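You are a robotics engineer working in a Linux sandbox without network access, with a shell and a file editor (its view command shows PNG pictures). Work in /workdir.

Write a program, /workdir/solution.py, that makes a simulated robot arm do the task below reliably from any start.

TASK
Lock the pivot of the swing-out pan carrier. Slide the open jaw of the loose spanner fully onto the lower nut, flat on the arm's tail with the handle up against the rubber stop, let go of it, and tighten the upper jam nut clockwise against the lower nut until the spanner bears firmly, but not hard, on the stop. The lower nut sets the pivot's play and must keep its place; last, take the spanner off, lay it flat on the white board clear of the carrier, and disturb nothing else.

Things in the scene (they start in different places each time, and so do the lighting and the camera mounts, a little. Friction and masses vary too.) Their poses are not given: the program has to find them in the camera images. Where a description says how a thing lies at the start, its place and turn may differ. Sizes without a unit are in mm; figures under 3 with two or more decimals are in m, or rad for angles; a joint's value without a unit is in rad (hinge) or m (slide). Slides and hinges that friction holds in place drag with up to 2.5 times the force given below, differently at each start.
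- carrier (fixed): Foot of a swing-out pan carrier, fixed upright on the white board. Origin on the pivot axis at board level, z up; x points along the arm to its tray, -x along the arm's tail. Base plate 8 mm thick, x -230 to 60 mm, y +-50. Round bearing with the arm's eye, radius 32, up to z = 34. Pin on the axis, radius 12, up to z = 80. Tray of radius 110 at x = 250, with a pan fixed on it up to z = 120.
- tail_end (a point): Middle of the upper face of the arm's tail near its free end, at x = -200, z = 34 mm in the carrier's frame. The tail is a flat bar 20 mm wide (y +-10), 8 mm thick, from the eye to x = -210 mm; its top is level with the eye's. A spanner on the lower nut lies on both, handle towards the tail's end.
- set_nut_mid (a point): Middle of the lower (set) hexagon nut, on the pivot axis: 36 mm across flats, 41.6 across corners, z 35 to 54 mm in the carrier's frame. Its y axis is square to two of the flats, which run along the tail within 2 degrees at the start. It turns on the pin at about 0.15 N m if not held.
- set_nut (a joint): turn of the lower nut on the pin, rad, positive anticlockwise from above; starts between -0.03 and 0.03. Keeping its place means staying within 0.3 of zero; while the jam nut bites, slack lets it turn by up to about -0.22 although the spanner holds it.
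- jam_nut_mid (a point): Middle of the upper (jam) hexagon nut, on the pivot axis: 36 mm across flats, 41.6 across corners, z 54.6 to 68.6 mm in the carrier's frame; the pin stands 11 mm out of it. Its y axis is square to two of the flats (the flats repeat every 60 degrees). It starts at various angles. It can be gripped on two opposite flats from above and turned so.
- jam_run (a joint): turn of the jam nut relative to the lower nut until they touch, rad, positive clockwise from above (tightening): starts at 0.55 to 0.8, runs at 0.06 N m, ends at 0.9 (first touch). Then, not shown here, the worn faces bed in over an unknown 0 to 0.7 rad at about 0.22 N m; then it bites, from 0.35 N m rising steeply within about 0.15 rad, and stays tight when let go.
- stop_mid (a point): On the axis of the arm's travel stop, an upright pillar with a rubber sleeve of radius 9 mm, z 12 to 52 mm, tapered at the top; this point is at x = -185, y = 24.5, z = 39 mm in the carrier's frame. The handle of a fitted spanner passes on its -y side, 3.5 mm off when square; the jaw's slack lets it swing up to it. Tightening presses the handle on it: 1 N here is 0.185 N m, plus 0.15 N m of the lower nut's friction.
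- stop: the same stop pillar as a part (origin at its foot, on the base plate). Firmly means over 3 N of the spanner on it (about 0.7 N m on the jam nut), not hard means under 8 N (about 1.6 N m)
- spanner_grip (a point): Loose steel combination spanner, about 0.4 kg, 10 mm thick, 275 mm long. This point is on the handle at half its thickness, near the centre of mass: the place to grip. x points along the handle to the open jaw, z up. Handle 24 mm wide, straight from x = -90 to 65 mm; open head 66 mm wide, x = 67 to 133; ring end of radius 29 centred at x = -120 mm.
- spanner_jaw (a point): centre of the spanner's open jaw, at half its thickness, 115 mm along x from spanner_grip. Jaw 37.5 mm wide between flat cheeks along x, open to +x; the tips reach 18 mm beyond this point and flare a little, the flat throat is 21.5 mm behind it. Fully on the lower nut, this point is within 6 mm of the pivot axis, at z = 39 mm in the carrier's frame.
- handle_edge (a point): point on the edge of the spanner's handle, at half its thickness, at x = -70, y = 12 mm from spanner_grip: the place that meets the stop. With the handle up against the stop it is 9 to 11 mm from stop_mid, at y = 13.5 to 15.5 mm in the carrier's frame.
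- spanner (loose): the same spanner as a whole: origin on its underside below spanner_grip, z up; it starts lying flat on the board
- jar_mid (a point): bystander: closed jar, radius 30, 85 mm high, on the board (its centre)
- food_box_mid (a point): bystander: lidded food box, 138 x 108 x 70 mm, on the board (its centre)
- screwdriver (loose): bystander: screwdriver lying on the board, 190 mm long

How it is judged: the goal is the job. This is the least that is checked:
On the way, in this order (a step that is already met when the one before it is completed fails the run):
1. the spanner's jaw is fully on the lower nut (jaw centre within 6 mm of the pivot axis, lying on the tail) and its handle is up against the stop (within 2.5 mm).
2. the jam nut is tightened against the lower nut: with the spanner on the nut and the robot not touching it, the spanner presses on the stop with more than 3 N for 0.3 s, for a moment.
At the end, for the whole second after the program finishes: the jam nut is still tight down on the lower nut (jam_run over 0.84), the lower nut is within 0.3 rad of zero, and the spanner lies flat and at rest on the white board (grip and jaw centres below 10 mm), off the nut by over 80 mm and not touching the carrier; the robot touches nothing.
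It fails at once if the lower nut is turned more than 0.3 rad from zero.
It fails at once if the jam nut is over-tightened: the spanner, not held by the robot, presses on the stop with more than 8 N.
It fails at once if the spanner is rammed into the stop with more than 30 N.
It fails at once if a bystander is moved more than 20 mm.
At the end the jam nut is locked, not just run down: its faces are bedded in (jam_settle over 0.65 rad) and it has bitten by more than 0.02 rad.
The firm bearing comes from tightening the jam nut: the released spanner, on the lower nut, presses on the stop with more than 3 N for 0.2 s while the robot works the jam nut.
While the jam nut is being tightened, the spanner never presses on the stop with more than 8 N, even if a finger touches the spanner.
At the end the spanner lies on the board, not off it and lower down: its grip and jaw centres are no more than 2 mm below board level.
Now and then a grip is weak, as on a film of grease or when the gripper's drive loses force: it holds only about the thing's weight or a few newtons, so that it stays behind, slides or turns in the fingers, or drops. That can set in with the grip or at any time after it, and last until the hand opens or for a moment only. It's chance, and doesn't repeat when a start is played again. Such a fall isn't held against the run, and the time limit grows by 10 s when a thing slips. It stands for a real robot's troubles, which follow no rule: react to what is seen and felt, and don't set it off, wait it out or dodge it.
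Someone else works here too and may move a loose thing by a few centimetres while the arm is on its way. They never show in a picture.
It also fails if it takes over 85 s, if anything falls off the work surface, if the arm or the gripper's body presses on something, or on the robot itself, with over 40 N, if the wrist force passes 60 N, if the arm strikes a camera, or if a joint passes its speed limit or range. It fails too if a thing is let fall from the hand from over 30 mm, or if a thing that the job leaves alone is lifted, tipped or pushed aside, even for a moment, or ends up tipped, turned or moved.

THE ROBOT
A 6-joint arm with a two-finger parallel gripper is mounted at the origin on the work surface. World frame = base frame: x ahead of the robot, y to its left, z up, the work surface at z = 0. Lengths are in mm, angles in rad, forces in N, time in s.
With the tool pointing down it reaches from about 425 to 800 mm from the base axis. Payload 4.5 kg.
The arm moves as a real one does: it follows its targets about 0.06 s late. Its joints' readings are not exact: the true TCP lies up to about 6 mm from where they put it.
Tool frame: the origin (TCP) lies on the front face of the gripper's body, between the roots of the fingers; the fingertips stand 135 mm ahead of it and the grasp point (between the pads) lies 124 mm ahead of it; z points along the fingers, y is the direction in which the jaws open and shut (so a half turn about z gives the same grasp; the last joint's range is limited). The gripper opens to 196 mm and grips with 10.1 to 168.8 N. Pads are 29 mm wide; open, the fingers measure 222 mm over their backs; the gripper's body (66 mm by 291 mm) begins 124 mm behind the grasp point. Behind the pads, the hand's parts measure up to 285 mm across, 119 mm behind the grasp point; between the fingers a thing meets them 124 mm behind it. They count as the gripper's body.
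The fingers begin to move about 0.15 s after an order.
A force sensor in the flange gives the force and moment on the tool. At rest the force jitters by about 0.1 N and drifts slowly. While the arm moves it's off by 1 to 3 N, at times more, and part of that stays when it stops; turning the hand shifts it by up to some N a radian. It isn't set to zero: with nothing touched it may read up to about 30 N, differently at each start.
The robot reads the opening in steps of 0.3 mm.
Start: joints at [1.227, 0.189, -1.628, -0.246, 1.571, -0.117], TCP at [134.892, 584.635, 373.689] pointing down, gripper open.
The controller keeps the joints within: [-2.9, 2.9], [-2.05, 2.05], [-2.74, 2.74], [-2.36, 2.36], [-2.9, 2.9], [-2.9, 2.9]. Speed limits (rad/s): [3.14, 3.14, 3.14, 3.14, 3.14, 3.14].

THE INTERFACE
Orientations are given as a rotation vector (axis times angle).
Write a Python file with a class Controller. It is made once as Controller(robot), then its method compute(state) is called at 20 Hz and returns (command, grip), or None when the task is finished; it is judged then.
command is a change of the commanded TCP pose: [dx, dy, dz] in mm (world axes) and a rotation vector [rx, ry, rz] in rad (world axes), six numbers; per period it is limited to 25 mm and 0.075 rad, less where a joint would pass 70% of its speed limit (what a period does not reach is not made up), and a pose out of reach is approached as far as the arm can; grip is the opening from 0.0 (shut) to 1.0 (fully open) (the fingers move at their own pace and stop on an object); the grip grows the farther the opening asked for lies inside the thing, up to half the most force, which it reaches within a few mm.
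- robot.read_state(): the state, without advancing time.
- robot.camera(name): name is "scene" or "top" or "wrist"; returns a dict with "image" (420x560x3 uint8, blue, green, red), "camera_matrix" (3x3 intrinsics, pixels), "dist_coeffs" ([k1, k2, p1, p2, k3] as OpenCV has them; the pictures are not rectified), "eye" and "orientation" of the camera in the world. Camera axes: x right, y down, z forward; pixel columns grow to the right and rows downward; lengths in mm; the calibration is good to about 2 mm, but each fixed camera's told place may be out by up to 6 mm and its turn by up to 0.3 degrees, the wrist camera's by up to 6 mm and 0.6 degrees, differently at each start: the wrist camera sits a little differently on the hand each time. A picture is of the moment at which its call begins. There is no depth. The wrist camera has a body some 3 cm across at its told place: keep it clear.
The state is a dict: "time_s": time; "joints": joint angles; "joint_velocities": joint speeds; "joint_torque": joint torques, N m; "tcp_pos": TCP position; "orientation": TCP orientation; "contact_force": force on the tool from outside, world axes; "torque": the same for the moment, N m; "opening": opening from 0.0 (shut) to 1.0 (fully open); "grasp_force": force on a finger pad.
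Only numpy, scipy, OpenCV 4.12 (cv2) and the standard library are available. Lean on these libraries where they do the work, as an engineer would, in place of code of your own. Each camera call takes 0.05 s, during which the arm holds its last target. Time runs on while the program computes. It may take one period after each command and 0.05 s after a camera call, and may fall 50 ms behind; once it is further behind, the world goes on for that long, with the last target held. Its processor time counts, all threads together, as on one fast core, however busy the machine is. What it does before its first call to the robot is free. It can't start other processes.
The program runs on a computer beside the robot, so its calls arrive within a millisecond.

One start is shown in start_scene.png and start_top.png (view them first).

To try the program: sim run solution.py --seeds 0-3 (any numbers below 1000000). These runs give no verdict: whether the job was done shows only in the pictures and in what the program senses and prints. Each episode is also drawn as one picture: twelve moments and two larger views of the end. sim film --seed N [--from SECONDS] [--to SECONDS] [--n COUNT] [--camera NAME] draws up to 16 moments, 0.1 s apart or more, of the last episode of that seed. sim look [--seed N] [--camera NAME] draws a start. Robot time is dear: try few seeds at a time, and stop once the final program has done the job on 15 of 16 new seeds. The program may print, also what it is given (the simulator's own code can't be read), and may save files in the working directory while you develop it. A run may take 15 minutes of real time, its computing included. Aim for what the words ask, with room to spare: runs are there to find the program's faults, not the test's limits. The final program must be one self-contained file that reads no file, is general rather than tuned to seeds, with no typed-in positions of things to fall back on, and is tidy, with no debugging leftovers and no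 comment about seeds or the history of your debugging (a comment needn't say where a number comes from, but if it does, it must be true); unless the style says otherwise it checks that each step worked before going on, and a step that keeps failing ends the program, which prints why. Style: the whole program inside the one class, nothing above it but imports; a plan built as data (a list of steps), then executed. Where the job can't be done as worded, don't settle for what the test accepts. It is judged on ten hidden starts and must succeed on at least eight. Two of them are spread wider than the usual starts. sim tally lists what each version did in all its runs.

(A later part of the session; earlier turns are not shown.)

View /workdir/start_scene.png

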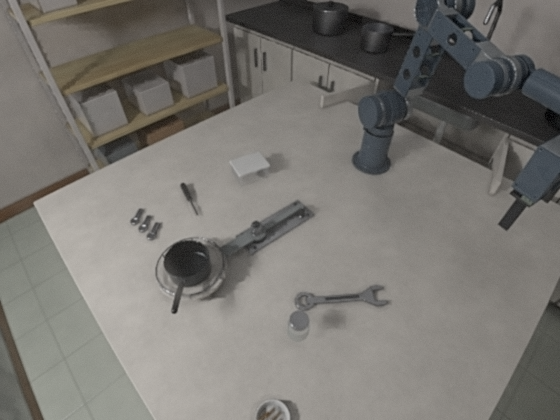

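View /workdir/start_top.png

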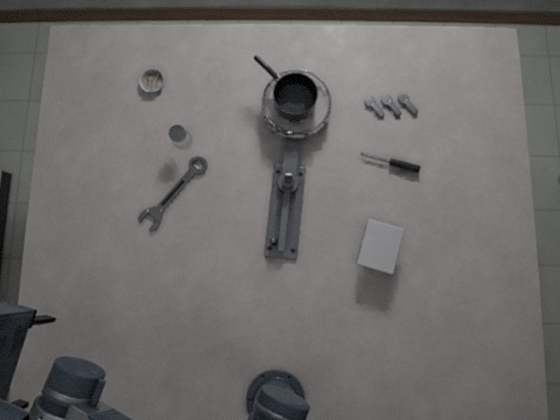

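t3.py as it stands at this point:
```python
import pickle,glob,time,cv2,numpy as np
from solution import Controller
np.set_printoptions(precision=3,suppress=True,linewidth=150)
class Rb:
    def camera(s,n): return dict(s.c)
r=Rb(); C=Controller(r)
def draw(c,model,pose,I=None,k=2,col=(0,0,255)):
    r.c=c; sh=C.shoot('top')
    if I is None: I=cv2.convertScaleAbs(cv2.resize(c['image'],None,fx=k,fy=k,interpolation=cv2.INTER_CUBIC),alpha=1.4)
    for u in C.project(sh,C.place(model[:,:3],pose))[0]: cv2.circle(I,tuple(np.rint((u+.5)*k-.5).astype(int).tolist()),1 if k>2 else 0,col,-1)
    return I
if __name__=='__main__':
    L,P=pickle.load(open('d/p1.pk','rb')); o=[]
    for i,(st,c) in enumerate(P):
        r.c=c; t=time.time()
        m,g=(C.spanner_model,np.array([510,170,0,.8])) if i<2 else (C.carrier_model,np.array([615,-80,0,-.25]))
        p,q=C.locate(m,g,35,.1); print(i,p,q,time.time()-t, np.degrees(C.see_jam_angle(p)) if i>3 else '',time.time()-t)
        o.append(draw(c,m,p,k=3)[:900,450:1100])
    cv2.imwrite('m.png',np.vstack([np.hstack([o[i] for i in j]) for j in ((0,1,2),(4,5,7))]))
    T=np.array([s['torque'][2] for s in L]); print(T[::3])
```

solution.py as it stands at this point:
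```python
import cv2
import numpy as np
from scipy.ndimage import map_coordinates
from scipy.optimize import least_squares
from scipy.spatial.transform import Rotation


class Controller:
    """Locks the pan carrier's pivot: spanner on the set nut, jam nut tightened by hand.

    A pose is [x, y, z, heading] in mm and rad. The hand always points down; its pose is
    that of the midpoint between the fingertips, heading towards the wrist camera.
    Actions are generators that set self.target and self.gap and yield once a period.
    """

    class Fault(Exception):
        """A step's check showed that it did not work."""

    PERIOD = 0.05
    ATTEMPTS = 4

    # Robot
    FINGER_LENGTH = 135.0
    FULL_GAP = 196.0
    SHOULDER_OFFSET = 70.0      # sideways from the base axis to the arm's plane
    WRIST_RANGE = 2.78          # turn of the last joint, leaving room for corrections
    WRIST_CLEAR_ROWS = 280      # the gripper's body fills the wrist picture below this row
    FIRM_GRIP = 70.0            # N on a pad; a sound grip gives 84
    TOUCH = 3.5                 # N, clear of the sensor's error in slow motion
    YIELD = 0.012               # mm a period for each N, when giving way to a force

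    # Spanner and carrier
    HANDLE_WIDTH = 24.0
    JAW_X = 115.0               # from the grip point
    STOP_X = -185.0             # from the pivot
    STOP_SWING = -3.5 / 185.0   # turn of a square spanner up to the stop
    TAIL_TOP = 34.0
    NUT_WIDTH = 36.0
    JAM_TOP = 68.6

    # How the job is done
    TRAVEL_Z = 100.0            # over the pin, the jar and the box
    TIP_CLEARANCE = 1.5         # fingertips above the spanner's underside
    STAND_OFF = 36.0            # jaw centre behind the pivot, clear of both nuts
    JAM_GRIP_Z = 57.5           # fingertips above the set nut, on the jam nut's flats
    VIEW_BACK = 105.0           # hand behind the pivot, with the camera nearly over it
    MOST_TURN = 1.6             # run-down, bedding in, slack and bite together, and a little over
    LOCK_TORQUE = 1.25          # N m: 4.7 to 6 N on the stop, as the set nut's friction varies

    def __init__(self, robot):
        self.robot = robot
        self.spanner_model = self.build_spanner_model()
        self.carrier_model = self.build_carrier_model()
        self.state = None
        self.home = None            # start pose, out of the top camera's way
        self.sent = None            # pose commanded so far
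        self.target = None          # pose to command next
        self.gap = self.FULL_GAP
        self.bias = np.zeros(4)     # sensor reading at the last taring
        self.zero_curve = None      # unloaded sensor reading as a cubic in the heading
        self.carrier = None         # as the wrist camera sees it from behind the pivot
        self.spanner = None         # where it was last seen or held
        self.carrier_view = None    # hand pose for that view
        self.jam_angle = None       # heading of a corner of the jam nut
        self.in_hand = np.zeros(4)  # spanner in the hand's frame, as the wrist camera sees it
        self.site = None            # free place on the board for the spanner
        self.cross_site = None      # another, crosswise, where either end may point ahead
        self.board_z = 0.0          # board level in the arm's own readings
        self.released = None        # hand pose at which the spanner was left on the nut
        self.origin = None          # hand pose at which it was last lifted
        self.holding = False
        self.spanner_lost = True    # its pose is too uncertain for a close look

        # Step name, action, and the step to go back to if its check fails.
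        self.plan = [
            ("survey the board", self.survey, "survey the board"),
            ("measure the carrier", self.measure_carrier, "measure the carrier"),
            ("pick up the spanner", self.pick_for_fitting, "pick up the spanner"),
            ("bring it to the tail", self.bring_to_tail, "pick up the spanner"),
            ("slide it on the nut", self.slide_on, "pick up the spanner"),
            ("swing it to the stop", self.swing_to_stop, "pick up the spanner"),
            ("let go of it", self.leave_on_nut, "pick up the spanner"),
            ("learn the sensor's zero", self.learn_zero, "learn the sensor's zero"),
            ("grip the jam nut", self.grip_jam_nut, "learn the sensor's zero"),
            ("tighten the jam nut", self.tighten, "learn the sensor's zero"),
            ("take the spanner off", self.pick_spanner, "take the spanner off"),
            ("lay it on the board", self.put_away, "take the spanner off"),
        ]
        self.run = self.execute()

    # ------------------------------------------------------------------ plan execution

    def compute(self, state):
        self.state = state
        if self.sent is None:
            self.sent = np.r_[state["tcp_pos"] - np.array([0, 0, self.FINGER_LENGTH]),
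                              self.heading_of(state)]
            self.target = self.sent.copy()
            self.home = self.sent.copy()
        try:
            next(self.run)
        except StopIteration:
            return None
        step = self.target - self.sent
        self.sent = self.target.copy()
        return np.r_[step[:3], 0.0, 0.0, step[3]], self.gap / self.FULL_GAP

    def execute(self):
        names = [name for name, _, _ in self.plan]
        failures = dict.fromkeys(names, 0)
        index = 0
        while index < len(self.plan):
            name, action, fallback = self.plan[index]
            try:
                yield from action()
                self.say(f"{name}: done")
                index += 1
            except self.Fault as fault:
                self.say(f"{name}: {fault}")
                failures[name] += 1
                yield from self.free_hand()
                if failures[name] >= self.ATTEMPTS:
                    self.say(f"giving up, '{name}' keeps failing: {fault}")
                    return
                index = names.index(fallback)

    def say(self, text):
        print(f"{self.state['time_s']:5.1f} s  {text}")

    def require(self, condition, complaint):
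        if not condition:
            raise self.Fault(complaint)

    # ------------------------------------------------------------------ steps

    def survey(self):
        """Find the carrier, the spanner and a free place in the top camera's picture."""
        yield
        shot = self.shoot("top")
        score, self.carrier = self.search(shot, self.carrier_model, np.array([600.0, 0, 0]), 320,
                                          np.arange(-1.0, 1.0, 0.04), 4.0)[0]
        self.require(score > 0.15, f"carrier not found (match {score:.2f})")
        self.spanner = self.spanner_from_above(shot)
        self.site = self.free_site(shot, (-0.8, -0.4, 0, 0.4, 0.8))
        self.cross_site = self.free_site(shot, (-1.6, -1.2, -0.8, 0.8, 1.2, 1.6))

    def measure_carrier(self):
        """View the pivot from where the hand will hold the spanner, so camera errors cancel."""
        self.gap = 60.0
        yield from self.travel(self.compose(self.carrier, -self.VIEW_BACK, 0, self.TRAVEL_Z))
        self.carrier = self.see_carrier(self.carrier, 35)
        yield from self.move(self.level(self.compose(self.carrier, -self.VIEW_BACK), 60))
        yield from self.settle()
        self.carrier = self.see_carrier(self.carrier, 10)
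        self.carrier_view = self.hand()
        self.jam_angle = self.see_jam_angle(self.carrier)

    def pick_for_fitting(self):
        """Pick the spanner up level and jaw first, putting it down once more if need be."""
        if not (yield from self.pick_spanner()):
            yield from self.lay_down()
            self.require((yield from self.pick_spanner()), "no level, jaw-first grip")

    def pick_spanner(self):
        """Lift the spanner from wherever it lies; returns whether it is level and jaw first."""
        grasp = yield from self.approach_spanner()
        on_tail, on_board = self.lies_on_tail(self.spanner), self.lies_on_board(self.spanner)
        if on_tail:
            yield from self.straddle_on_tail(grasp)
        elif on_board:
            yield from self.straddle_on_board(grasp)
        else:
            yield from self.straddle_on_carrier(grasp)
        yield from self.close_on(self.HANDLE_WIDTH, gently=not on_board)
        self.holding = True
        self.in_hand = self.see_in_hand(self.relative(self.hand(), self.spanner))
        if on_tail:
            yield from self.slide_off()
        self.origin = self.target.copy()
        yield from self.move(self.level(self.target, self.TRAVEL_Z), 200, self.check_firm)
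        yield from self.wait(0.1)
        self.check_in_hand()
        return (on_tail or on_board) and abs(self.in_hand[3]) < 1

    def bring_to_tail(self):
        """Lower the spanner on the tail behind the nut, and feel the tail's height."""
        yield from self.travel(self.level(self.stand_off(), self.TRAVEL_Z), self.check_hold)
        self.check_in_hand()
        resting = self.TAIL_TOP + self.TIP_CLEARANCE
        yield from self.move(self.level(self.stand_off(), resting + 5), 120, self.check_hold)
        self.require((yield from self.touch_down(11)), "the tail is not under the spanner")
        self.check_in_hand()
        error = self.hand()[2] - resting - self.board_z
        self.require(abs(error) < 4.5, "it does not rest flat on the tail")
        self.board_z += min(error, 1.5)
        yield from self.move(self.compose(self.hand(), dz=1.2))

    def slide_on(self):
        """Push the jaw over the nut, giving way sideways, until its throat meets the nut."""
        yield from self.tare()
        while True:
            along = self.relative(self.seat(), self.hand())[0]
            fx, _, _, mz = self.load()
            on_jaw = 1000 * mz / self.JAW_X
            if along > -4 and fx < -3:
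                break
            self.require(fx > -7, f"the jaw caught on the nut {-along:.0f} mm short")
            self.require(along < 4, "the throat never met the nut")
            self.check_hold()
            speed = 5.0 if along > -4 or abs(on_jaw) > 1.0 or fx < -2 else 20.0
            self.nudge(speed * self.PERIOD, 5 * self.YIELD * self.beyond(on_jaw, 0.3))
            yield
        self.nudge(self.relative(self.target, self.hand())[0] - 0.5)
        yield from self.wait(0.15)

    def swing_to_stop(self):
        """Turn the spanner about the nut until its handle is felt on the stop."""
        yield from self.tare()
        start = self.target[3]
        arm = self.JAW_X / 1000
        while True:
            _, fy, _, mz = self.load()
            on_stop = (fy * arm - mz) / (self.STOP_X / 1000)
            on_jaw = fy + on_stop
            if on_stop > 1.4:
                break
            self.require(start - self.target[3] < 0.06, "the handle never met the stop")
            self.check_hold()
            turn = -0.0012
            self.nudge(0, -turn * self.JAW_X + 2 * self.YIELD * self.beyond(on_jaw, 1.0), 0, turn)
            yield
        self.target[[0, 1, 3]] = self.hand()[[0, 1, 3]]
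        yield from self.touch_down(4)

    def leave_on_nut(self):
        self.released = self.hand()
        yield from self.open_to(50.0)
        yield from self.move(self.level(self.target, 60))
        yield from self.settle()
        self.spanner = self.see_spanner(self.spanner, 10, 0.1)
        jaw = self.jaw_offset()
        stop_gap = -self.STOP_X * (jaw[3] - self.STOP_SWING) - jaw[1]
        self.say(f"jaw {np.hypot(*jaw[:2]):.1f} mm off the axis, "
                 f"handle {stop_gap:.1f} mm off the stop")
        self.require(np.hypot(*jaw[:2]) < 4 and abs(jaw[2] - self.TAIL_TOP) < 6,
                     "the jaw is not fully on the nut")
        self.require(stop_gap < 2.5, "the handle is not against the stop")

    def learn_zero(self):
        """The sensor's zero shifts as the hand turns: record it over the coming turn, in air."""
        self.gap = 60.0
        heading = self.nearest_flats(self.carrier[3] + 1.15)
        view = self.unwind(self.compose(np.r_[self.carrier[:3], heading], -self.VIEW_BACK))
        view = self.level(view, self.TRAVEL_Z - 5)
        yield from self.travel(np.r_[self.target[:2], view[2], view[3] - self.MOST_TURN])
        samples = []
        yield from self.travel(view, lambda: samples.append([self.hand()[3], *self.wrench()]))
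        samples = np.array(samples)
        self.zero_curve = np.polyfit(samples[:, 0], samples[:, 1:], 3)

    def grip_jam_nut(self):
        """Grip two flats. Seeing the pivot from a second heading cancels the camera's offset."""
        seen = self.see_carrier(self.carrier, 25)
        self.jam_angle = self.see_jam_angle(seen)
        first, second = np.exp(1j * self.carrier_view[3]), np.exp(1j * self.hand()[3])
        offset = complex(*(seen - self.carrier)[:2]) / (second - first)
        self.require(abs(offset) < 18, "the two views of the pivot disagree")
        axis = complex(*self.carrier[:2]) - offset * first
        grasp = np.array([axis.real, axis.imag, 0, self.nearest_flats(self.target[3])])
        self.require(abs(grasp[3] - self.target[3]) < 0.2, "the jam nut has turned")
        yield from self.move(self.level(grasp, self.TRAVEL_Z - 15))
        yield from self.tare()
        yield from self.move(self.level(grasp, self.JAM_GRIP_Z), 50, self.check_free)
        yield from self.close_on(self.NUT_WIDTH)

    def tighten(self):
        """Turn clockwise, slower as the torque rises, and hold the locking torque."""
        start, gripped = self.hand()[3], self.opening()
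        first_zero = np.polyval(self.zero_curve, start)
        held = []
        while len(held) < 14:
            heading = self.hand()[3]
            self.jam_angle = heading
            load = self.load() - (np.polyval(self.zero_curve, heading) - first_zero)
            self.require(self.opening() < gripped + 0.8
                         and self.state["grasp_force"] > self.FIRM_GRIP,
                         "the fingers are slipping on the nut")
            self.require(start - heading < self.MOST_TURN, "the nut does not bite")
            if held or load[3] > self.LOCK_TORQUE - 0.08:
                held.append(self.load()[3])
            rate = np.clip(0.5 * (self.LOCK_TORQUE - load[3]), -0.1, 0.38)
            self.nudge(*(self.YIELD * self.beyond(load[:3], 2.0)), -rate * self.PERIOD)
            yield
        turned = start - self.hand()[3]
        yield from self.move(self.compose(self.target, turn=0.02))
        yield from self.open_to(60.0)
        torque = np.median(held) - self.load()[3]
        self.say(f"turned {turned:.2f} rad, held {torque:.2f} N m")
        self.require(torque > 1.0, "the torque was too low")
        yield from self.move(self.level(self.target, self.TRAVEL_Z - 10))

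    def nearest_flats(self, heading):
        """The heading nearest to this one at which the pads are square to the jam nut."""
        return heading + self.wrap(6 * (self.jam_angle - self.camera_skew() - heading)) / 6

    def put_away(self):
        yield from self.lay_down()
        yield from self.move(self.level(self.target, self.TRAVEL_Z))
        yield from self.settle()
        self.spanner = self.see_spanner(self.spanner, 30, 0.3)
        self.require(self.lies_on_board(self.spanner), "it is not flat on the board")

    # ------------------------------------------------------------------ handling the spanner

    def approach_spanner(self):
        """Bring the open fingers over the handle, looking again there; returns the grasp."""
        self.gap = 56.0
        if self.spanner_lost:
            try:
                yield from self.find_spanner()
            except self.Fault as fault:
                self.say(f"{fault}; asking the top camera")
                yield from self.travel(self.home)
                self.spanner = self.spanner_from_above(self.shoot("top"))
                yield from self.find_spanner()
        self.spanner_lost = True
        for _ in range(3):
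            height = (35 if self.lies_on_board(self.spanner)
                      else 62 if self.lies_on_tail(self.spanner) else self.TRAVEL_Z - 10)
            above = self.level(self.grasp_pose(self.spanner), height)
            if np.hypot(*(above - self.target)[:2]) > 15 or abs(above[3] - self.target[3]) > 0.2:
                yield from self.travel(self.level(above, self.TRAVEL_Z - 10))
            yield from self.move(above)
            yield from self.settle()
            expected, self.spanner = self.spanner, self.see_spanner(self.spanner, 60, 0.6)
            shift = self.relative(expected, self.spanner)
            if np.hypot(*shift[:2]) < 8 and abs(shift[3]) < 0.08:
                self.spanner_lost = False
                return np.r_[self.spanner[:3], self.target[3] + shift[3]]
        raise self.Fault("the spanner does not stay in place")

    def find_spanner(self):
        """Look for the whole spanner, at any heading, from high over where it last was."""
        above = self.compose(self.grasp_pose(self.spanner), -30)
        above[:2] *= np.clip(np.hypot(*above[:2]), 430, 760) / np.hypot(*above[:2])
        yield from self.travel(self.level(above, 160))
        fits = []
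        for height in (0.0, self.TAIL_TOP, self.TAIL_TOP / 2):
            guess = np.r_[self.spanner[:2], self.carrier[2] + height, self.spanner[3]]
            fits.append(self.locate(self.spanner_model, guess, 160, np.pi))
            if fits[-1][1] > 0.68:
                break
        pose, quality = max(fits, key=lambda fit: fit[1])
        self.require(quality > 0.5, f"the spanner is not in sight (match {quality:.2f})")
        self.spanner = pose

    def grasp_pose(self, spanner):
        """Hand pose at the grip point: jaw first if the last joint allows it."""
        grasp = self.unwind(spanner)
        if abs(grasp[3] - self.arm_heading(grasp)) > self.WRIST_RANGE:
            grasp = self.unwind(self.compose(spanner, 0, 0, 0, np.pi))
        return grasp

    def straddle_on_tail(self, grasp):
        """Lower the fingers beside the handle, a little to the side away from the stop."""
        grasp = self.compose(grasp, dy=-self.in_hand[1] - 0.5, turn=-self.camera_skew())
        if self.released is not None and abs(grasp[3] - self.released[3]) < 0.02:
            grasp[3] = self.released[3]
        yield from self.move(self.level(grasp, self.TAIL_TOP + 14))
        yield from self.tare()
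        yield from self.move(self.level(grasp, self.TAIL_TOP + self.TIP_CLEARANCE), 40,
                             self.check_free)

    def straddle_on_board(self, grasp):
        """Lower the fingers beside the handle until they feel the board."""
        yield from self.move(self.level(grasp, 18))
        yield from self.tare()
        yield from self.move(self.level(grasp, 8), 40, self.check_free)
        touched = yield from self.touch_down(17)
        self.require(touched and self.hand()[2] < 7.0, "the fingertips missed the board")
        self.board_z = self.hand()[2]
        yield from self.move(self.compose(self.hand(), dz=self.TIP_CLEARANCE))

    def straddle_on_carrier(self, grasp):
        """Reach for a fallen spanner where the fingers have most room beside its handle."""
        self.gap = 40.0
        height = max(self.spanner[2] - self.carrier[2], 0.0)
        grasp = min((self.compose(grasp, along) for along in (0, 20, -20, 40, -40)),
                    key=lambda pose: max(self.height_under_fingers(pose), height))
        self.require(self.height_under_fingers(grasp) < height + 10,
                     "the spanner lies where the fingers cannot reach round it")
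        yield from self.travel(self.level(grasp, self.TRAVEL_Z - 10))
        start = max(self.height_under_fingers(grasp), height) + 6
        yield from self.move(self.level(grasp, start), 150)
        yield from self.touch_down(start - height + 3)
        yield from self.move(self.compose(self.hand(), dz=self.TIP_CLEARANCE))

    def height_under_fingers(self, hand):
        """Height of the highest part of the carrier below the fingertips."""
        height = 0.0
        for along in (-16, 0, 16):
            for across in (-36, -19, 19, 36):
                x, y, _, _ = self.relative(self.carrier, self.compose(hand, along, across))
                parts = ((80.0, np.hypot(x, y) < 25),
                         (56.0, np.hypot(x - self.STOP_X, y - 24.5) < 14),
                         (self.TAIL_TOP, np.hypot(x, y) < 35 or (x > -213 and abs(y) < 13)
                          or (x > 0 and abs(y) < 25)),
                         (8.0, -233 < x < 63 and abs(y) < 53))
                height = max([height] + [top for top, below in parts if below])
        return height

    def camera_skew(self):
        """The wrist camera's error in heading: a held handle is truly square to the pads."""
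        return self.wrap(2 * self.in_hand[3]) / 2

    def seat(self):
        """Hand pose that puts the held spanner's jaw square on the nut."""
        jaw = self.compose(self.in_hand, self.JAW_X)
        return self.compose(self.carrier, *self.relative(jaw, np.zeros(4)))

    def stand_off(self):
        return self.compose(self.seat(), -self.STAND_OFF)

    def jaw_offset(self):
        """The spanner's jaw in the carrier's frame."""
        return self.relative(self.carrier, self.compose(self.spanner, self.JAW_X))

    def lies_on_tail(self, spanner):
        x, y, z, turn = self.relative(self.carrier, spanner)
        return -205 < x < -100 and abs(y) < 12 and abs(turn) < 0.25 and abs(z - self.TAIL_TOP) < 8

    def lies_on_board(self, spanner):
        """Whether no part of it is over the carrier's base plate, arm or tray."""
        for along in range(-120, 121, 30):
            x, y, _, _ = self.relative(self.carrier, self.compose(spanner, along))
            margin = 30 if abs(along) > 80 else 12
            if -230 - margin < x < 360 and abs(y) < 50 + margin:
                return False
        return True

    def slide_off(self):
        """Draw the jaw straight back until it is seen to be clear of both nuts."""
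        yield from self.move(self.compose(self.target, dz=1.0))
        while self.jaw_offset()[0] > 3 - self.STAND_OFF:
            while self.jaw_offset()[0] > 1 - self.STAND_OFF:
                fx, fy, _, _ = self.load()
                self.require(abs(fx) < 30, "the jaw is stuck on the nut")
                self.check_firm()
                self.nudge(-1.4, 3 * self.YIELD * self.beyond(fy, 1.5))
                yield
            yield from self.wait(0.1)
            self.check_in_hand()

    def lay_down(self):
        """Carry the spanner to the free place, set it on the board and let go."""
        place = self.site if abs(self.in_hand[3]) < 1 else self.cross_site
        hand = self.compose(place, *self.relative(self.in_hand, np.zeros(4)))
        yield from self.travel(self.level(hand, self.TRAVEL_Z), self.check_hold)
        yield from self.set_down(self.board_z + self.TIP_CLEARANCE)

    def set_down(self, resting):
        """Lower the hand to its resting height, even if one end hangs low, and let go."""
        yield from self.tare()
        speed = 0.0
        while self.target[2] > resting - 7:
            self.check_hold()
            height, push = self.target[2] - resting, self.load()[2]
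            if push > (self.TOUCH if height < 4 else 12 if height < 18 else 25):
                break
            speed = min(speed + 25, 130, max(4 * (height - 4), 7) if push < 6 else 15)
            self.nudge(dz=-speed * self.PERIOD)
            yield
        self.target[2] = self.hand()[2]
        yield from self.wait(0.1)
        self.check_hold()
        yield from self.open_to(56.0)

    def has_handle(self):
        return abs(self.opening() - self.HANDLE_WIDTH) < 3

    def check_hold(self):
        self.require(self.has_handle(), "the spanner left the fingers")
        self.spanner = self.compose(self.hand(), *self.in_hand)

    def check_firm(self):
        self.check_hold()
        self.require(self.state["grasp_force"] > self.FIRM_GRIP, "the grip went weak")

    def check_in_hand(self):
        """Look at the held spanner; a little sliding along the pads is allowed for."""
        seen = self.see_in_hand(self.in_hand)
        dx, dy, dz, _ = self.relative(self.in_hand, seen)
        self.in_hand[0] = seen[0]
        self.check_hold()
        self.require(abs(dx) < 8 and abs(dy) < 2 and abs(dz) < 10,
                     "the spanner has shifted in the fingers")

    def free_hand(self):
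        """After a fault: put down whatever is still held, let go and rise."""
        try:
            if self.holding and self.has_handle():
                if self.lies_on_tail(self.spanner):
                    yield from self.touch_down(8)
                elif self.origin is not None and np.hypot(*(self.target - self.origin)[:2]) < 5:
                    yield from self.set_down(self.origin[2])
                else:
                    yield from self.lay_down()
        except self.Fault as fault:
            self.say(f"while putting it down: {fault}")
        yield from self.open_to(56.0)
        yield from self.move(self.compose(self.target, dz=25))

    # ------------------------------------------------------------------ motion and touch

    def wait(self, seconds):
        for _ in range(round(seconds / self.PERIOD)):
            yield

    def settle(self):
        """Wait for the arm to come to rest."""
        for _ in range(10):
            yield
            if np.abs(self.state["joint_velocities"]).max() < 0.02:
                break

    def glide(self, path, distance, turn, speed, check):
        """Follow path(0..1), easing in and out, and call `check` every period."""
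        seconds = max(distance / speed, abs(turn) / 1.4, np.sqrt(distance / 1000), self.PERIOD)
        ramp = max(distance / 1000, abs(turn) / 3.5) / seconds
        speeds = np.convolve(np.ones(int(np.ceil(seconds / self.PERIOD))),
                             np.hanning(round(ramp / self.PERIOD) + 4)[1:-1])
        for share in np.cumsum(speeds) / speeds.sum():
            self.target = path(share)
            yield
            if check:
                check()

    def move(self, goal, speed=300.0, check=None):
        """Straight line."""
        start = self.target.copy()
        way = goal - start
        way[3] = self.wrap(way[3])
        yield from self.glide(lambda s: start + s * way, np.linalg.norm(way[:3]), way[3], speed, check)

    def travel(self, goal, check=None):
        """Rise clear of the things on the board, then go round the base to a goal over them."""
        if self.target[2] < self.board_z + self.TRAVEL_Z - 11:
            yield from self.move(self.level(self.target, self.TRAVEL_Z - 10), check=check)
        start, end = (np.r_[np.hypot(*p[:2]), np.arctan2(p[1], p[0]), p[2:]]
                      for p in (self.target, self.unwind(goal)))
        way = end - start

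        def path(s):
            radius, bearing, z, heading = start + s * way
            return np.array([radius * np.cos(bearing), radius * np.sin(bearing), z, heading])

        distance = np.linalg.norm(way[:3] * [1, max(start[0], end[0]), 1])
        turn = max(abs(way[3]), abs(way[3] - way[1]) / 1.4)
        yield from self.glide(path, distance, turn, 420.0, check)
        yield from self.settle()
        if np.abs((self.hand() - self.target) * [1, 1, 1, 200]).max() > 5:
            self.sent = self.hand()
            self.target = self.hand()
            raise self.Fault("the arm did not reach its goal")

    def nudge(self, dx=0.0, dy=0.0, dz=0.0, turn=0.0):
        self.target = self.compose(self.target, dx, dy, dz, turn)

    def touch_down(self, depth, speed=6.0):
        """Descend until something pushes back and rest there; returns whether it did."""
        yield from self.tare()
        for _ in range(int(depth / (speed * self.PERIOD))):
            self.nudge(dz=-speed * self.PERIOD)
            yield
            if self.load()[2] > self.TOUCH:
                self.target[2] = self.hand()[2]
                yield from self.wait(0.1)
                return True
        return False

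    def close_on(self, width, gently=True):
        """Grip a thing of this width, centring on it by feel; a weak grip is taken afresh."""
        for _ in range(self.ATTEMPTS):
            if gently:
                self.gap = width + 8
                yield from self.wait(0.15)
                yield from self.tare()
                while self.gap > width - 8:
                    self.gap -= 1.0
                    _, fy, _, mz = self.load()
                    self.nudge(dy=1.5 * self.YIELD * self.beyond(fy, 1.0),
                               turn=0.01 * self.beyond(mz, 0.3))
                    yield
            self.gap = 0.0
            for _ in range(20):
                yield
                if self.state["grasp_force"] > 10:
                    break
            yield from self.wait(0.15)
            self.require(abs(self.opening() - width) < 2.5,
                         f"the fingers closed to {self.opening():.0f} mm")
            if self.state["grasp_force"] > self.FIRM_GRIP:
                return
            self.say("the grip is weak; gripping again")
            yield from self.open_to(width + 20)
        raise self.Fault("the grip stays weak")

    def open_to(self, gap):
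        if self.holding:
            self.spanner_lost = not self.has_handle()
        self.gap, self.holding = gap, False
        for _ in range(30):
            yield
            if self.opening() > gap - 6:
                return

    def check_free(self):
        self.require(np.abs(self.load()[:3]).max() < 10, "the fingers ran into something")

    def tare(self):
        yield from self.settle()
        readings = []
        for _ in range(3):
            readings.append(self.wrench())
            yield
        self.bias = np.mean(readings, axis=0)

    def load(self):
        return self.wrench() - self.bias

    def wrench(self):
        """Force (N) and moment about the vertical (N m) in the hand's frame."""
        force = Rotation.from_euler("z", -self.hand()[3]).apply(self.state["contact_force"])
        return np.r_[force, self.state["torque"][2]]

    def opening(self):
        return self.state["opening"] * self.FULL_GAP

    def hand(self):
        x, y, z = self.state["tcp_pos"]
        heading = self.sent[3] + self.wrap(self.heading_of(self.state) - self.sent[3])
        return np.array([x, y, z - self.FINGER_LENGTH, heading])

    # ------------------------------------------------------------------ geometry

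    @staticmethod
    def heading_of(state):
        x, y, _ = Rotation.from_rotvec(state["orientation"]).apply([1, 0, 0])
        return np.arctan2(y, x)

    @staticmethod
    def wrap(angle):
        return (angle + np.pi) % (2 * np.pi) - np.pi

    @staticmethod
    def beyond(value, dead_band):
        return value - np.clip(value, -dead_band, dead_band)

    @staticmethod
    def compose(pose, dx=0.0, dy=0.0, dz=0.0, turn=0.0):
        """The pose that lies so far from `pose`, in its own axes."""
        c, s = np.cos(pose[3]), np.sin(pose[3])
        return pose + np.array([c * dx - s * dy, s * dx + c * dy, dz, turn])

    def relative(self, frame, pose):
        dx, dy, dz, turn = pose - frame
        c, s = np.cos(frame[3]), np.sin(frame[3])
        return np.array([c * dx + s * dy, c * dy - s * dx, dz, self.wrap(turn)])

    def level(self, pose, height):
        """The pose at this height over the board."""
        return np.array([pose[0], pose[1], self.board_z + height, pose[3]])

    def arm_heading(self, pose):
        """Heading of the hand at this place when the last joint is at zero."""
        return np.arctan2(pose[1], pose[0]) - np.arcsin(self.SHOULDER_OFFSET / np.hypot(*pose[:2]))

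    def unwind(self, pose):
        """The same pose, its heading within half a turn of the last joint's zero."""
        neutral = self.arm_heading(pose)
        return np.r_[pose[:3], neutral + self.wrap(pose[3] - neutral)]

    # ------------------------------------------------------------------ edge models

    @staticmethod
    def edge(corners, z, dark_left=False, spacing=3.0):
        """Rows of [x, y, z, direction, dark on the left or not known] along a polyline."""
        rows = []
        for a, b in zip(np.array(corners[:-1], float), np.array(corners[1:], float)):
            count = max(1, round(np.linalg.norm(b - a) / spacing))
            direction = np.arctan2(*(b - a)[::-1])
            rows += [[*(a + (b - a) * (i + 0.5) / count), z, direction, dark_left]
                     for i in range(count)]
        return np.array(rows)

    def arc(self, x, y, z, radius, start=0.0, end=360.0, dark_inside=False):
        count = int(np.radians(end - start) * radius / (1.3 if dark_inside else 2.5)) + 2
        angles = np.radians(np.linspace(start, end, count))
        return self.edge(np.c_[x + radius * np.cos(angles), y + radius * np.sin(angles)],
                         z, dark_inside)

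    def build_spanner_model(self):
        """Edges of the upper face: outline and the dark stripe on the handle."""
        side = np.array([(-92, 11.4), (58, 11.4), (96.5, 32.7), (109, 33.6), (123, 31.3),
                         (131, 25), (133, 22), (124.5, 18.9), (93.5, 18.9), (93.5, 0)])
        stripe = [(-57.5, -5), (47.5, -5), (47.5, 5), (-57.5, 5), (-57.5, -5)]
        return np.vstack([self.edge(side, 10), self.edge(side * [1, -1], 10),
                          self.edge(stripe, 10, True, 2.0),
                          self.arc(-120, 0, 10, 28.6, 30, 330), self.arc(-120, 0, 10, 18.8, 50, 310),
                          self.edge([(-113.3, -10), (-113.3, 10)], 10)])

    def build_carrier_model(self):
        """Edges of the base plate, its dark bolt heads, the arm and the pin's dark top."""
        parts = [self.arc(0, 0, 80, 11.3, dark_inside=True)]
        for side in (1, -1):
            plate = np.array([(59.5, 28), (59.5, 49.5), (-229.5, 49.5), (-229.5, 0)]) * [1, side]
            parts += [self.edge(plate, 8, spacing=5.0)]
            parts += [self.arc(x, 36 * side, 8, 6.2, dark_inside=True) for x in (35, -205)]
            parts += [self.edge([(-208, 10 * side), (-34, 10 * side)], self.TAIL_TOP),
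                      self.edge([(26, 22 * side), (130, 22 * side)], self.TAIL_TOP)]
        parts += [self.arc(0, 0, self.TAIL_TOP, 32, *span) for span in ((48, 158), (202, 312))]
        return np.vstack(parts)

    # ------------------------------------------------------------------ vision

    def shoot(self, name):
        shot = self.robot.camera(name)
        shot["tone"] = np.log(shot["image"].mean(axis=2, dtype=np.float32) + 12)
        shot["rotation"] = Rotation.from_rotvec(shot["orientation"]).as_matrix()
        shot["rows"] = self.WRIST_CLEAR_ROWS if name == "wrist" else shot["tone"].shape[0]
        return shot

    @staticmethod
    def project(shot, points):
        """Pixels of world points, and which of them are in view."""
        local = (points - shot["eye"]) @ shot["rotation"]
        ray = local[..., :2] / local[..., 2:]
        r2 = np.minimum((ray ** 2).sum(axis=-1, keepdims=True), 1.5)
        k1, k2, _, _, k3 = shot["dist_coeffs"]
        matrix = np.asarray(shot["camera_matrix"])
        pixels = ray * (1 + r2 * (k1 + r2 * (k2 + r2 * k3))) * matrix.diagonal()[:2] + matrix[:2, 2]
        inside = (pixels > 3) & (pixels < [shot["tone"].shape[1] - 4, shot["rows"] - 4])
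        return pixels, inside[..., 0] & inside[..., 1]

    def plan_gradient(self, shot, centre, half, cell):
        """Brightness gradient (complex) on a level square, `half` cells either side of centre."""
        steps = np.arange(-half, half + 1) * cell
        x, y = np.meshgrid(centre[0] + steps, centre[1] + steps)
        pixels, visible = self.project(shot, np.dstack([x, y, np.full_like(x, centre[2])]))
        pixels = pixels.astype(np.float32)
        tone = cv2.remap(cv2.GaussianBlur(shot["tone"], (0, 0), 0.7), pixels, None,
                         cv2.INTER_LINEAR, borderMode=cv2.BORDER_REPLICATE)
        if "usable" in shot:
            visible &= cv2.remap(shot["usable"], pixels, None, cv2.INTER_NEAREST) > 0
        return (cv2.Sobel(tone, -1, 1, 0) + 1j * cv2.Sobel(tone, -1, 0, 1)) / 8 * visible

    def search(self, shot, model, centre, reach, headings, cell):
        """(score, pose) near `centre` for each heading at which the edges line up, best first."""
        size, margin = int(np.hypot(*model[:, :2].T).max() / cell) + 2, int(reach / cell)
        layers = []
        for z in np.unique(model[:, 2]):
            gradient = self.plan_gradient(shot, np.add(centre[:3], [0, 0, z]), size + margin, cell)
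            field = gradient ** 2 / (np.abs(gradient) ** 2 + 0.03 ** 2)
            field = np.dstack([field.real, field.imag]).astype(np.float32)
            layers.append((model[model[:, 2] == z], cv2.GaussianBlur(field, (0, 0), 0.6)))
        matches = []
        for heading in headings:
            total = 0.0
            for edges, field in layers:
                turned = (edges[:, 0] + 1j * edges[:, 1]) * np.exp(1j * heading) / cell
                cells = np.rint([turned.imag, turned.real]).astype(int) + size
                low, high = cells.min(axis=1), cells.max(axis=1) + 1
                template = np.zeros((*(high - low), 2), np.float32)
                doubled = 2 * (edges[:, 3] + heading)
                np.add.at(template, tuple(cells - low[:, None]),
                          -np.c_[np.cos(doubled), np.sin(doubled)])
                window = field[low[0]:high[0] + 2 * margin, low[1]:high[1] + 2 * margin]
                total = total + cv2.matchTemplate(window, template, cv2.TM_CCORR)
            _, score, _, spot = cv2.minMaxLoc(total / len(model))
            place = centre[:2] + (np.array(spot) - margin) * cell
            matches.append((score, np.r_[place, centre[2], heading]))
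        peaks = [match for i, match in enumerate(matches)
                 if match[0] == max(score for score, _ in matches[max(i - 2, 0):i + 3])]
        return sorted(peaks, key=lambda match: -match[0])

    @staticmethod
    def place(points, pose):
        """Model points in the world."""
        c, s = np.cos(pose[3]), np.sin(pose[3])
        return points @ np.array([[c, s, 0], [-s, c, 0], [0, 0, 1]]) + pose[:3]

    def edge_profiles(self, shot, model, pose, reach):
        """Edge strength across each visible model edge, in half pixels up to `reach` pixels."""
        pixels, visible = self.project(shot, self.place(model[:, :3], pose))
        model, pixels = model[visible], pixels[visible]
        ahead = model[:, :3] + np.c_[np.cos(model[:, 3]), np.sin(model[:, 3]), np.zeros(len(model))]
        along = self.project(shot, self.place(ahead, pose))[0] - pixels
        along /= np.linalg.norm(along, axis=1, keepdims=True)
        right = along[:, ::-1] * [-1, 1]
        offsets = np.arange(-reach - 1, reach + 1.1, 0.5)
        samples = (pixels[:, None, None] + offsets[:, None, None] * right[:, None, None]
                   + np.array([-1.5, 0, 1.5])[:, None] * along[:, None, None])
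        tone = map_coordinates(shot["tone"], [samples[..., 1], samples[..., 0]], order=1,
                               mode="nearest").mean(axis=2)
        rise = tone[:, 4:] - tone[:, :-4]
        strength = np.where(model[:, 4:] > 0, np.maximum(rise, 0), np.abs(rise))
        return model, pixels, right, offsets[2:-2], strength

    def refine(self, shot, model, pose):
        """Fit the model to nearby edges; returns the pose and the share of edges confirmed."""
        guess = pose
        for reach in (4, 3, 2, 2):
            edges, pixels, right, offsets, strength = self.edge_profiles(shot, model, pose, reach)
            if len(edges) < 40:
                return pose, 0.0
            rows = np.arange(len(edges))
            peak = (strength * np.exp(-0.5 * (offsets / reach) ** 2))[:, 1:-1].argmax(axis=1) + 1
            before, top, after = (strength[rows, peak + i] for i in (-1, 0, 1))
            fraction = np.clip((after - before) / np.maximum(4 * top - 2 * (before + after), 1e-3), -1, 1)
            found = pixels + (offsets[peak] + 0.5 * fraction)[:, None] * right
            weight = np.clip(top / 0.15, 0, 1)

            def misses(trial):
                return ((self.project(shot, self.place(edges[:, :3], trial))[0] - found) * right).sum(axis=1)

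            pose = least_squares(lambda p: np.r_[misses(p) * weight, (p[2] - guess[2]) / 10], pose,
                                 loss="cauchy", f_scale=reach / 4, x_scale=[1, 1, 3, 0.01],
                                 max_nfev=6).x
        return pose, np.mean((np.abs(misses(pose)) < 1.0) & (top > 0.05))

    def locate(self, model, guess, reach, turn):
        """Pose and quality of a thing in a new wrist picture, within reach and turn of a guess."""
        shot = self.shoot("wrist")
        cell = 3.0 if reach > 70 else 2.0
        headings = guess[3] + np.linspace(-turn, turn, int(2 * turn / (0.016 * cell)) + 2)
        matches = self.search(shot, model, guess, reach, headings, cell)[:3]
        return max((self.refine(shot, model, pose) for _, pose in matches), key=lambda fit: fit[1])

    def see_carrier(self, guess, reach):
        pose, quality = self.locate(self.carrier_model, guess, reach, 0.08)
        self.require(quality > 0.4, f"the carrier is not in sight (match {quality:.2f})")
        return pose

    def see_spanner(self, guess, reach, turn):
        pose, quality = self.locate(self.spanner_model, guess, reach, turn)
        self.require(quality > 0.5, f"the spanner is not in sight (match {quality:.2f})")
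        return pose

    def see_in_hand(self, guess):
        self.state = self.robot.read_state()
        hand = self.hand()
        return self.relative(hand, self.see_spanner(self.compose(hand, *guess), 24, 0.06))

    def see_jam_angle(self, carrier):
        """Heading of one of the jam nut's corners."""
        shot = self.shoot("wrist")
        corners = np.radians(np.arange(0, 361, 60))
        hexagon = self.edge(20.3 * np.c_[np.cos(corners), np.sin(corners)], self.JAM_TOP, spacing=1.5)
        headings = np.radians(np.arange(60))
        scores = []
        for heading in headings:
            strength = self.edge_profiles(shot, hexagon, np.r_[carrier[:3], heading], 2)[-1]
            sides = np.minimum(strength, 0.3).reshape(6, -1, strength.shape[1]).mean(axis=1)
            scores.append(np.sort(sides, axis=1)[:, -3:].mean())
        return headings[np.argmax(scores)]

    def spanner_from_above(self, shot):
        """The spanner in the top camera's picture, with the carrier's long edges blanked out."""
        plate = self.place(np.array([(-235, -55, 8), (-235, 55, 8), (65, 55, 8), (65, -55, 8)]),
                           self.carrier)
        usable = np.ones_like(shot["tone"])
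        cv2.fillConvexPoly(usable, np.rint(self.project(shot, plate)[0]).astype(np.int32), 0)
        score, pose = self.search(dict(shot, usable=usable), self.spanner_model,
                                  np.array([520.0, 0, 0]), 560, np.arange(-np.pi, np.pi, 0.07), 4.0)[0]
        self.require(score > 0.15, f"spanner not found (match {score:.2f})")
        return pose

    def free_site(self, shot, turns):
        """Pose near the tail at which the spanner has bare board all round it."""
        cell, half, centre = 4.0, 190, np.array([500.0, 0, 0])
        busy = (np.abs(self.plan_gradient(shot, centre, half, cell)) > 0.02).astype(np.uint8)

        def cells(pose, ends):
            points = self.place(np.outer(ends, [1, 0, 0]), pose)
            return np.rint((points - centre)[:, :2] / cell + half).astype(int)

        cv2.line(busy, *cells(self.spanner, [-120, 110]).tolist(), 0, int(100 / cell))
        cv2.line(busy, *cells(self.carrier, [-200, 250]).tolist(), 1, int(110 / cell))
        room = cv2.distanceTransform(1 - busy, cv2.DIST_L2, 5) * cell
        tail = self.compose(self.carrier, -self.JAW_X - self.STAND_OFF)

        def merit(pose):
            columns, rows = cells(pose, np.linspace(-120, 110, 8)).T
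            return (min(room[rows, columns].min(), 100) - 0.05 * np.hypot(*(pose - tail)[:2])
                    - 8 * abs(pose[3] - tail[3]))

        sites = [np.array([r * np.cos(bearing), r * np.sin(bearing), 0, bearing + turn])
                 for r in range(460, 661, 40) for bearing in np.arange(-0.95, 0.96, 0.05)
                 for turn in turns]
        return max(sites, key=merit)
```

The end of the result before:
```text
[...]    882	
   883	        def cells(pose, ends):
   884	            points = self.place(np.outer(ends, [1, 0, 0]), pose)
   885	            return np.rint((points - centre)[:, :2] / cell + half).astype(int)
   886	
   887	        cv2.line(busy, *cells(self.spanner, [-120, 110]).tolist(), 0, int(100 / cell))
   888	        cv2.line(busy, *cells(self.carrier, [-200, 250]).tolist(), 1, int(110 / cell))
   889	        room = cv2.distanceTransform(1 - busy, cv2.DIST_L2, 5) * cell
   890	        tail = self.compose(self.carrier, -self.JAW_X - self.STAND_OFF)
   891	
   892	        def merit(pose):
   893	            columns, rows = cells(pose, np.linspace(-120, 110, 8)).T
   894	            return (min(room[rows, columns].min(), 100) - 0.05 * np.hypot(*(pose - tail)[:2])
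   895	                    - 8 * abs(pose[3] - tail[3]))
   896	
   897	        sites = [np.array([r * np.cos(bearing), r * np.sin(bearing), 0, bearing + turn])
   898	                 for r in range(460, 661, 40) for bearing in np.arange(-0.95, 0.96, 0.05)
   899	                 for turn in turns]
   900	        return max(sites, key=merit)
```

```bash
cd /workdir; python3 - <<'E'
s=open('solution.py').read()
def rep(a,b):
    global s
    assert s.count(a)==1,a
    s=s.replace(a,b)
rep("jam nut tightened by hand.","jam nut turned by the gripper.")
rep("LOCK_TORQUE = 1.25          # N m: 4.7 to 6 N on the stop,","LOCK_TORQUE = 1.3           # N m: 5 to 6.2 N on the stop,")
rep('''    WRIST_RANGE =''','''    WORKSPACE = np.array([550.0, 0.0, 0.0])  # middle of the area that the top camera searches
    WRIST_RANGE =''')
rep('''        self.spanner = None         # where it was last seen or held
        self.carrier_view = None    # hand pose for that view
        self.jam_angle = None       # heading of a corner of the jam nut
''','''        self.carrier_view = None    # hand pose for that view
        self.jam_angle = None       # heading of a corner of the jam nut
        self.spanner = None         # where it was last seen or held
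''')
rep('''        yield
        shot = self.shoot("top")
        score, self.carrier = self.search(shot, self.carrier_model, np.array([600.0, 0, 0]), 320,
''','''        yield from self.settle()
        shot = self.shoot("top")
        score, self.carrier = self.search(shot, self.carrier_model, self.WORKSPACE, 340,
''')
rep('''    def leave_on_nut(self):
''','''    def leave_on_nut(self):
        """Let go, and see that the spanner lies seated and against the stop."""
''')
rep('''    def put_away(self):
''','''    def put_away(self):
        """Lay the spanner down, rise, and see that it lies clear of the carrier."""
''')
rep('"it is not flat on the board"','"it is not clear of the carrier"')
rep("abs(jaw[2] - self.TAIL_TOP) < 6,","abs(jaw[2] - self.TAIL_TOP) < 8,")
rep("abs(z - self.TAIL_TOP) < 8","abs(z - self.TAIL_TOP) < 10")
rep('''                self.require(abs(fx) < 30, "the jaw is stuck on the nut")
''','''                lag = np.hypot(*(self.target - self.hand())[:2])
                self.require(abs(fx) < 30 and lag < 10, "the jaw does not come off the nut")
''')
rep('''                if self.lies_on_tail(self.spanner):
                    yield from self.touch_down(8)
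                elif self.origin is not None and np.hypot(*(self.target - self.origin)[:2]) < 5:
                    yield from self.set_down(self.origin[2])
''','''                if self.origin is not None and np.hypot(*(self.target - self.origin)[:2]) < 5:
                    yield from self.set_down(self.origin[2])
                elif self.lies_on_tail(self.spanner):
                    yield from self.touch_down(10)
''')
rep('''        self.holding = True
        self.in_hand = self.see_in_hand(self.relative(self.hand(), self.spanner))
        if on_tail:
            yield from self.slide_off()
        self.origin = self.target.copy()
''','''        self.holding, self.origin = True, self.target.copy()
        self.in_hand = self.see_in_hand(self.relative(self.hand(), self.spanner))
        if on_tail:
            yield from self.slide_off()
            self.origin = self.target.copy()
''')
rep('''        yield from self.glide(lambda s: start + s * way, np.linalg.norm(way[:3]), way[3], speed, check)''','''        distance = np.linalg.norm(way[:3])
        yield from self.glide(lambda s: start + s * way, distance, way[3], speed, check)''')
rep('''                          self.arc(-120, 0, 10, 28.6, 30, 330), self.arc(-120, 0, 10, 18.8, 50, 310),
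''','''                          self.arc(-120, 0, 10, 28.6, 30, 330),
                          self.arc(-120, 0, 10, 18.8, 50, 310),
''')
rep("Edges of the upper face: outline and the dark stripe on the handle.","Edges of the upper face: outline, ring, and the dark stripe on the handle.")
a=s.index('    def shoot'); b=s.index('    def search')
s=s[:a]+'''    def shoot(self, name):
        """A picture, with its log brightness and a mask of the part that can be used."""
        shot = self.robot.camera(name)
        shot["tone"] = np.log(shot["image"].mean(axis=2, dtype=np.float32) + 12)
        shot["to_camera"] = Rotation.from_rotvec(shot["orientation"]).inv()
        shot["usable"] = np.zeros_like(shot["tone"])
        shot["usable"][4:self.WRIST_CLEAR_ROWS if name == "wrist" else -4, 4:-4] = 1
        return shot

    @staticmethod
    def project(shot, points):
        local = shot["to_camera"].apply(points - shot["eye"])
        return cv2.projectPoints(local, np.zeros(3), np.zeros(3), shot["camera_matrix"],
                                 shot["dist_coeffs"])[0][:, 0]

    @staticmethod
    def plan_gradient(shot, centre, half, cell):
        """Brightness gradient (complex) on a level square, `half` cells either side of centre."""
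        corner = centre - [half * cell, half * cell, 0] - shot["eye"]
        cell_to_ray = shot["to_camera"].apply([[cell, 0, 0], [0, cell, 0], corner]).T
        maps = cv2.initUndistortRectifyMap(shot["camera_matrix"], shot["dist_coeffs"],
                                           np.linalg.inv(cell_to_ray), np.eye(3),
                                           (2 * half + 1, 2 * half + 1), cv2.CV_32FC1)
        tone = cv2.remap(cv2.GaussianBlur(shot["tone"], (0, 0), 0.7), *maps, cv2.INTER_LINEAR,
                         borderMode=cv2.BORDER_REPLICATE)
        usable = cv2.remap(shot["usable"], *maps, cv2.INTER_NEAREST)
        return (cv2.Sobel(tone, -1, 1, 0) + 1j * cv2.Sobel(tone, -1, 0, 1)) / 8 * usable

'''+s[b:]
rep('''        pixels, visible = self.project(shot, self.place(model[:, :3], pose))
        model, pixels = model[visible], pixels[visible]
        ahead = model[:, :3] + np.c_[np.cos(model[:, 3]), np.sin(model[:, 3]), np.zeros(len(model))]
        along = self.project(shot, self.place(ahead, pose))[0] - pixels
''','''        ahead = model[:, :3] + np.c_[np.cos(model[:, 3]), np.sin(model[:, 3]), np.zeros(len(model))]
        pixels = self.project(shot, self.place(model[:, :3], pose))
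        along = self.project(shot, self.place(ahead, pose)) - pixels
        visible = map_coordinates(shot["usable"], pixels.T[::-1], order=0) > 0
        model, pixels, along = model[visible], pixels[visible], along[visible]
''')
rep('''            fraction = np.clip((after - before) / np.maximum(4 * top - 2 * (before + after), 1e-3), -1, 1)
''','''            sharpness = np.maximum(4 * top - 2 * (before + after), 1e-3)
            fraction = np.clip((after - before) / sharpness, -1, 1)
''')
rep('''                return ((self.project(shot, self.place(edges[:, :3], trial))[0] - found) * right).sum(axis=1)
''','''                expected = self.project(shot, self.place(edges[:, :3], trial))
                return ((expected - found) * right).sum(axis=1)
''')
rep('''        hexagon = self.edge(20.3 * np.c_[np.cos(corners), np.sin(corners)], self.JAM_TOP, spacing=1.5)
''','''        outline = 20.3 * np.c_[np.cos(corners), np.sin(corners)]
        hexagon = self.edge(outline, self.JAM_TOP, spacing=1.5)
''')
rep('''            sides = np.minimum(strength, 0.3)''','''            self.require(len(strength) == len(hexagon), "the jam nut is not in full view")
            sides = np.minimum(strength, 0.3)''')
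rep('''        usable = np.ones_like(shot["tone"])
        cv2.fillConvexPoly(usable, np.rint(self.project(shot, plate)[0]).astype(np.int32), 0)
        score, pose = self.search(dict(shot, usable=usable), self.spanner_model,
                                  np.array([520.0, 0, 0]), 560, np.arange(-np.pi, np.pi, 0.07), 4.0)[0]
''','''        usable = shot["usable"].copy()
        cv2.fillConvexPoly(usable, np.rint(self.project(shot, plate)).astype(np.int32), 0)
        score, pose = self.search(dict(shot, usable=usable), self.spanner_model, self.WORKSPACE,
                                  580, np.arange(-np.pi, np.pi, 0.07), 4.0)[0]
''')
rep("cell, half, centre = 4.0, 190, np.array([500.0, 0, 0])","cell, half, centre = 4.0, 190, self.WORKSPACE")
open('solution.py','w').write(s)
E
awk 'length>100{print FILENAME": "FNR": "length}' solution.py
sed -i 's/C.project(sh,C.place(model\[:,:3\],pose))\[0\]/C.project(sh,C.place(model[:,:3],pose))/' t3.py
cat > t7.py <<'E'
from t3 import *
d=[];t=time.process_time();n=0
for f in sorted(glob.glob('d/run*')):
    L,P,M=pickle.load(open(f,'rb'))
    r.c=P[0][2]; sh=C.shoot('top')
    s1,C.carrier=C.search(sh,C.carrier_model,C.WORKSPACE,340,np.arange(-1,1,.04),4.)[0]; C.spanner=C.spanner_from_above(sh)
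    ca=[p for p in P if p[0]=='ca'][1]; sp=[p for p in P if p[0]=='sp'][0]
    e=[]
    for k,t_,c,p,q,x in P[:8]:
        if k in('sp','ca') and len(x[1])==2:
            r.c=c; p2,q2=C.locate(C.spanner_model if k=='sp' else C.carrier_model,x[0],*x[1]); e.append(np.r_[np.abs(C.relative(p,p2)),q2-q])
    print(f[-9:],round(s1,2),C.relative(ca[3],C.carrier).round(2),C.relative(sp[3],C.spanner).round(2),np.max(e,0).round(2),C.relative(C.carrier,C.free_site(sh,(-.8,-.4,0,.4,.8))).round(1))
E
python3 t7.py
```

```text
667262.pk 0.47 [ 6.46  0.02  2.66 -0.01] [ 7.2  -9.41  2.12 -0.05] [0.05 0.03 0.41 0.   0.04] [-190.7  165.4    0.     0.1]
821314.pk 0.43 [-3.16 -5.26  5.72 -0.01] [-10.93  -0.61   8.34  -0.01] [0.17 0.1  1.79 0.   0.  ] [-177.3 -178.2    0.    -0.2]
821613.pk 0.52 [11.12  1.04  2.15 -0.01] [13.16  3.4  10.69 -0.01] [0.46 0.14 6.21 0.   0.1 ] [-340.6  248.5    0.     0.1]
822294.pk 0.41 [ 3.34 -9.16 -1.66 -0.03] [-3.33 32.79 -1.33 -0.1 ] [0.85 0.16 2.9  0.   0.17] [-149.1 -185.9    0.     0.1]
822487.pk 0.51 [ 1.85  3.33  2.82 -0.01] [12.86  4.58 -0.65 -0.04] [0.05 0.02 0.42 0.   0.01] [-236.8 -216.5    0.     0.1]
869178.pk 0.58 [-3.46 -3.16  4.3  -0.  ] [ 3.66 -1.6  13.12 -0.02] [ 0.07  0.37  4.83  0.   -0.  ] [-144.7 -172.5    0.     0. ]
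871983.pk 0.46 [-0.68 -4.15 -1.11 -0.02] [-0.79 -1.39  2.74 -0.01] [0.66 0.32 4.74 0.   0.02] [-158.8 -180.6    0.    -0.1]
015610.pk 0.48 [ 3.35 -8.13 -0.04 -0.02] [6.47 3.38 1.06 0.01] [0.13 0.15 1.26 0.   0.03] [-144.3 -186.1    0.     0. ]
015811.pk 0.46 [-0.61 -4.15 -1.13 -0.02] [-0.78 -1.43  2.9  -0.01] [0.65 0.36 5.17 0.   0.05] [-158.8 -180.6    0.    -0.1]
016229.pk 0.58 [-3.43 -3.18  4.25 -0.  ] [ 3.8  -1.59 13.81 -0.02] [ 0.03  0.38  5.02  0.   -0.  ] [-144.7 -172.5    0.     0. ]
016337.pk 0.36 [ 5.7  -8.72 -0.73 -0.02] [-17.92 -13.31  -0.95  -0.03] [0.16 0.2  1.49 0.   0.02] [-150.7 -176.2    0.     0.1]
061776.pk 0.43 [ 8.   -0.55 -1.2  -0.02] [-4.86 35.94  3.71 -0.01] [0.26 0.03 1.84 0.   0.03] [-214.1  244.4    0.     0.2]
064175.pk 0.41 [ -9.84 -11.36   2.75  -0.01] [ 6.   -2.75  5.07  0.01] [0.03 0.06 0.61 0.   0.  ] [-162.8 -177.     0.    -0.2]
067392.pk 0.52 [ 2.53 -1.42 -0.9  -0.02] [ 3.65 10.94 -2.14 -0.01] [0.02 0.05 0.65 0.   0.05] [-145.8 -179.5    0.     0.2]
068006.pk 0.44 [ 1.57 -4.11  3.27 -0.01] [-4.35 11.29  1.92 -0.01] [1.34 0.24 4.39 0.   0.16] [ -69.  -191.3    0.     0.1]
327042.pk 0.39 [ 5.53 -0.53 -3.81 -0.03] [30.26  9.7   1.58 -0.05] [0.01 0.01 0.22 0.   0.  ] [-177.2 -234.7    0.    -0.2]
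413097.pk 0.44 [0.03 2.76 1.59 0.01] [ 2.87  5.55 -2.14  0.  ] [0.58 0.36 5.83 0.   0.11] [-125.4 -171.8    0.     0. ]
479995.pk 0.47 [-2.18 -7.76  1.73 -0.02] [ -3.02 -14.64  -0.69  -0.02] [0.07 0.09 0.73 0.   0.01] [-175.2 -370.9    0.    -0.1]
592664.pk 0.49 [ 4.52 -9.99  0.39 -0.  ] [-10.01  25.91  -0.06   0.02] [0.07 0.05 0.35 0.   0.03] [-158.4 -177.9    0.    -0.1]
798391.pk 0.48 [ 4.41  1.17 -3.49 -0.  ] [ 9.01 32.56 -2.18 -0.01] [0.03 0.01 0.13 0.   0.01] [-131.9 -201.8    0.     0.1]
798494.pk 0.58 [-9.08  0.96 -2.64 -0.01] [-12.12  -5.3   -0.92  -0.  ] [0.03 0.04 0.24 0.   0.  ] [-185.7 -190.9    0.     0.1]
944622.pk 0.35 [-0.39 -9.25 -2.2   0.01] [-10.98  31.1   -0.5   -0.03] [0.12 0.05 0.18 0.   0.01] [-201.   324.7    0.     0.1]
944983.pk 0.4 [ 5.62  0.13 -0.42 -0.02] [0.17 0.18 5.69 0.04] [0.05 0.04 0.29 0.   0.  ] [-113.7 -184.5    0.     0.2]
153155.pk 0.48 [ 4.44  1.16 -3.57 -0.  ] [ 9.   32.61 -2.04 -0.01] [0.02 0.02 0.11 0.   0.01] [-131.9 -201.8    0.     0.1]
153337.pk 0.4 [ 5.69  0.14 -0.54 -0.02] [0.23 0.2  5.76 0.04] [0.27 0.07 0.93 0.   0.01] [-113.7 -184.5    0.     0.2]
153697.pk 0.35 [-0.34 -9.25 -2.28  0.01] [-11.03  31.1   -0.41  -0.03] [0.02 0.03 0.08 0.   0.01] [-201.   324.7    0.     0.1]
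153876.pk 0.45 [ 3.56  5.8  -1.06 -0.01] [ 1.16 -8.65  1.6  -0.01] [0.01 0.02 0.13 0.   0.01] [-157.5  232.5    0.     0.1]
223651.pk 0.49 [  0.31 -10.47   3.98  -0.03] [-1.22 -2.71  4.81 -0.03] [0.07 0.01 0.11 0.   0.01] [-234.3 -165.3    0.    -0. ]
226234.pk 0.47 [ 3.37 -8.62  0.47 -0.02] [-3.92 46.33 -0.93 -0.01] [0.02 0.02 0.15 0.   0.02] [-182.3 -238.6    0.     0.1]
```

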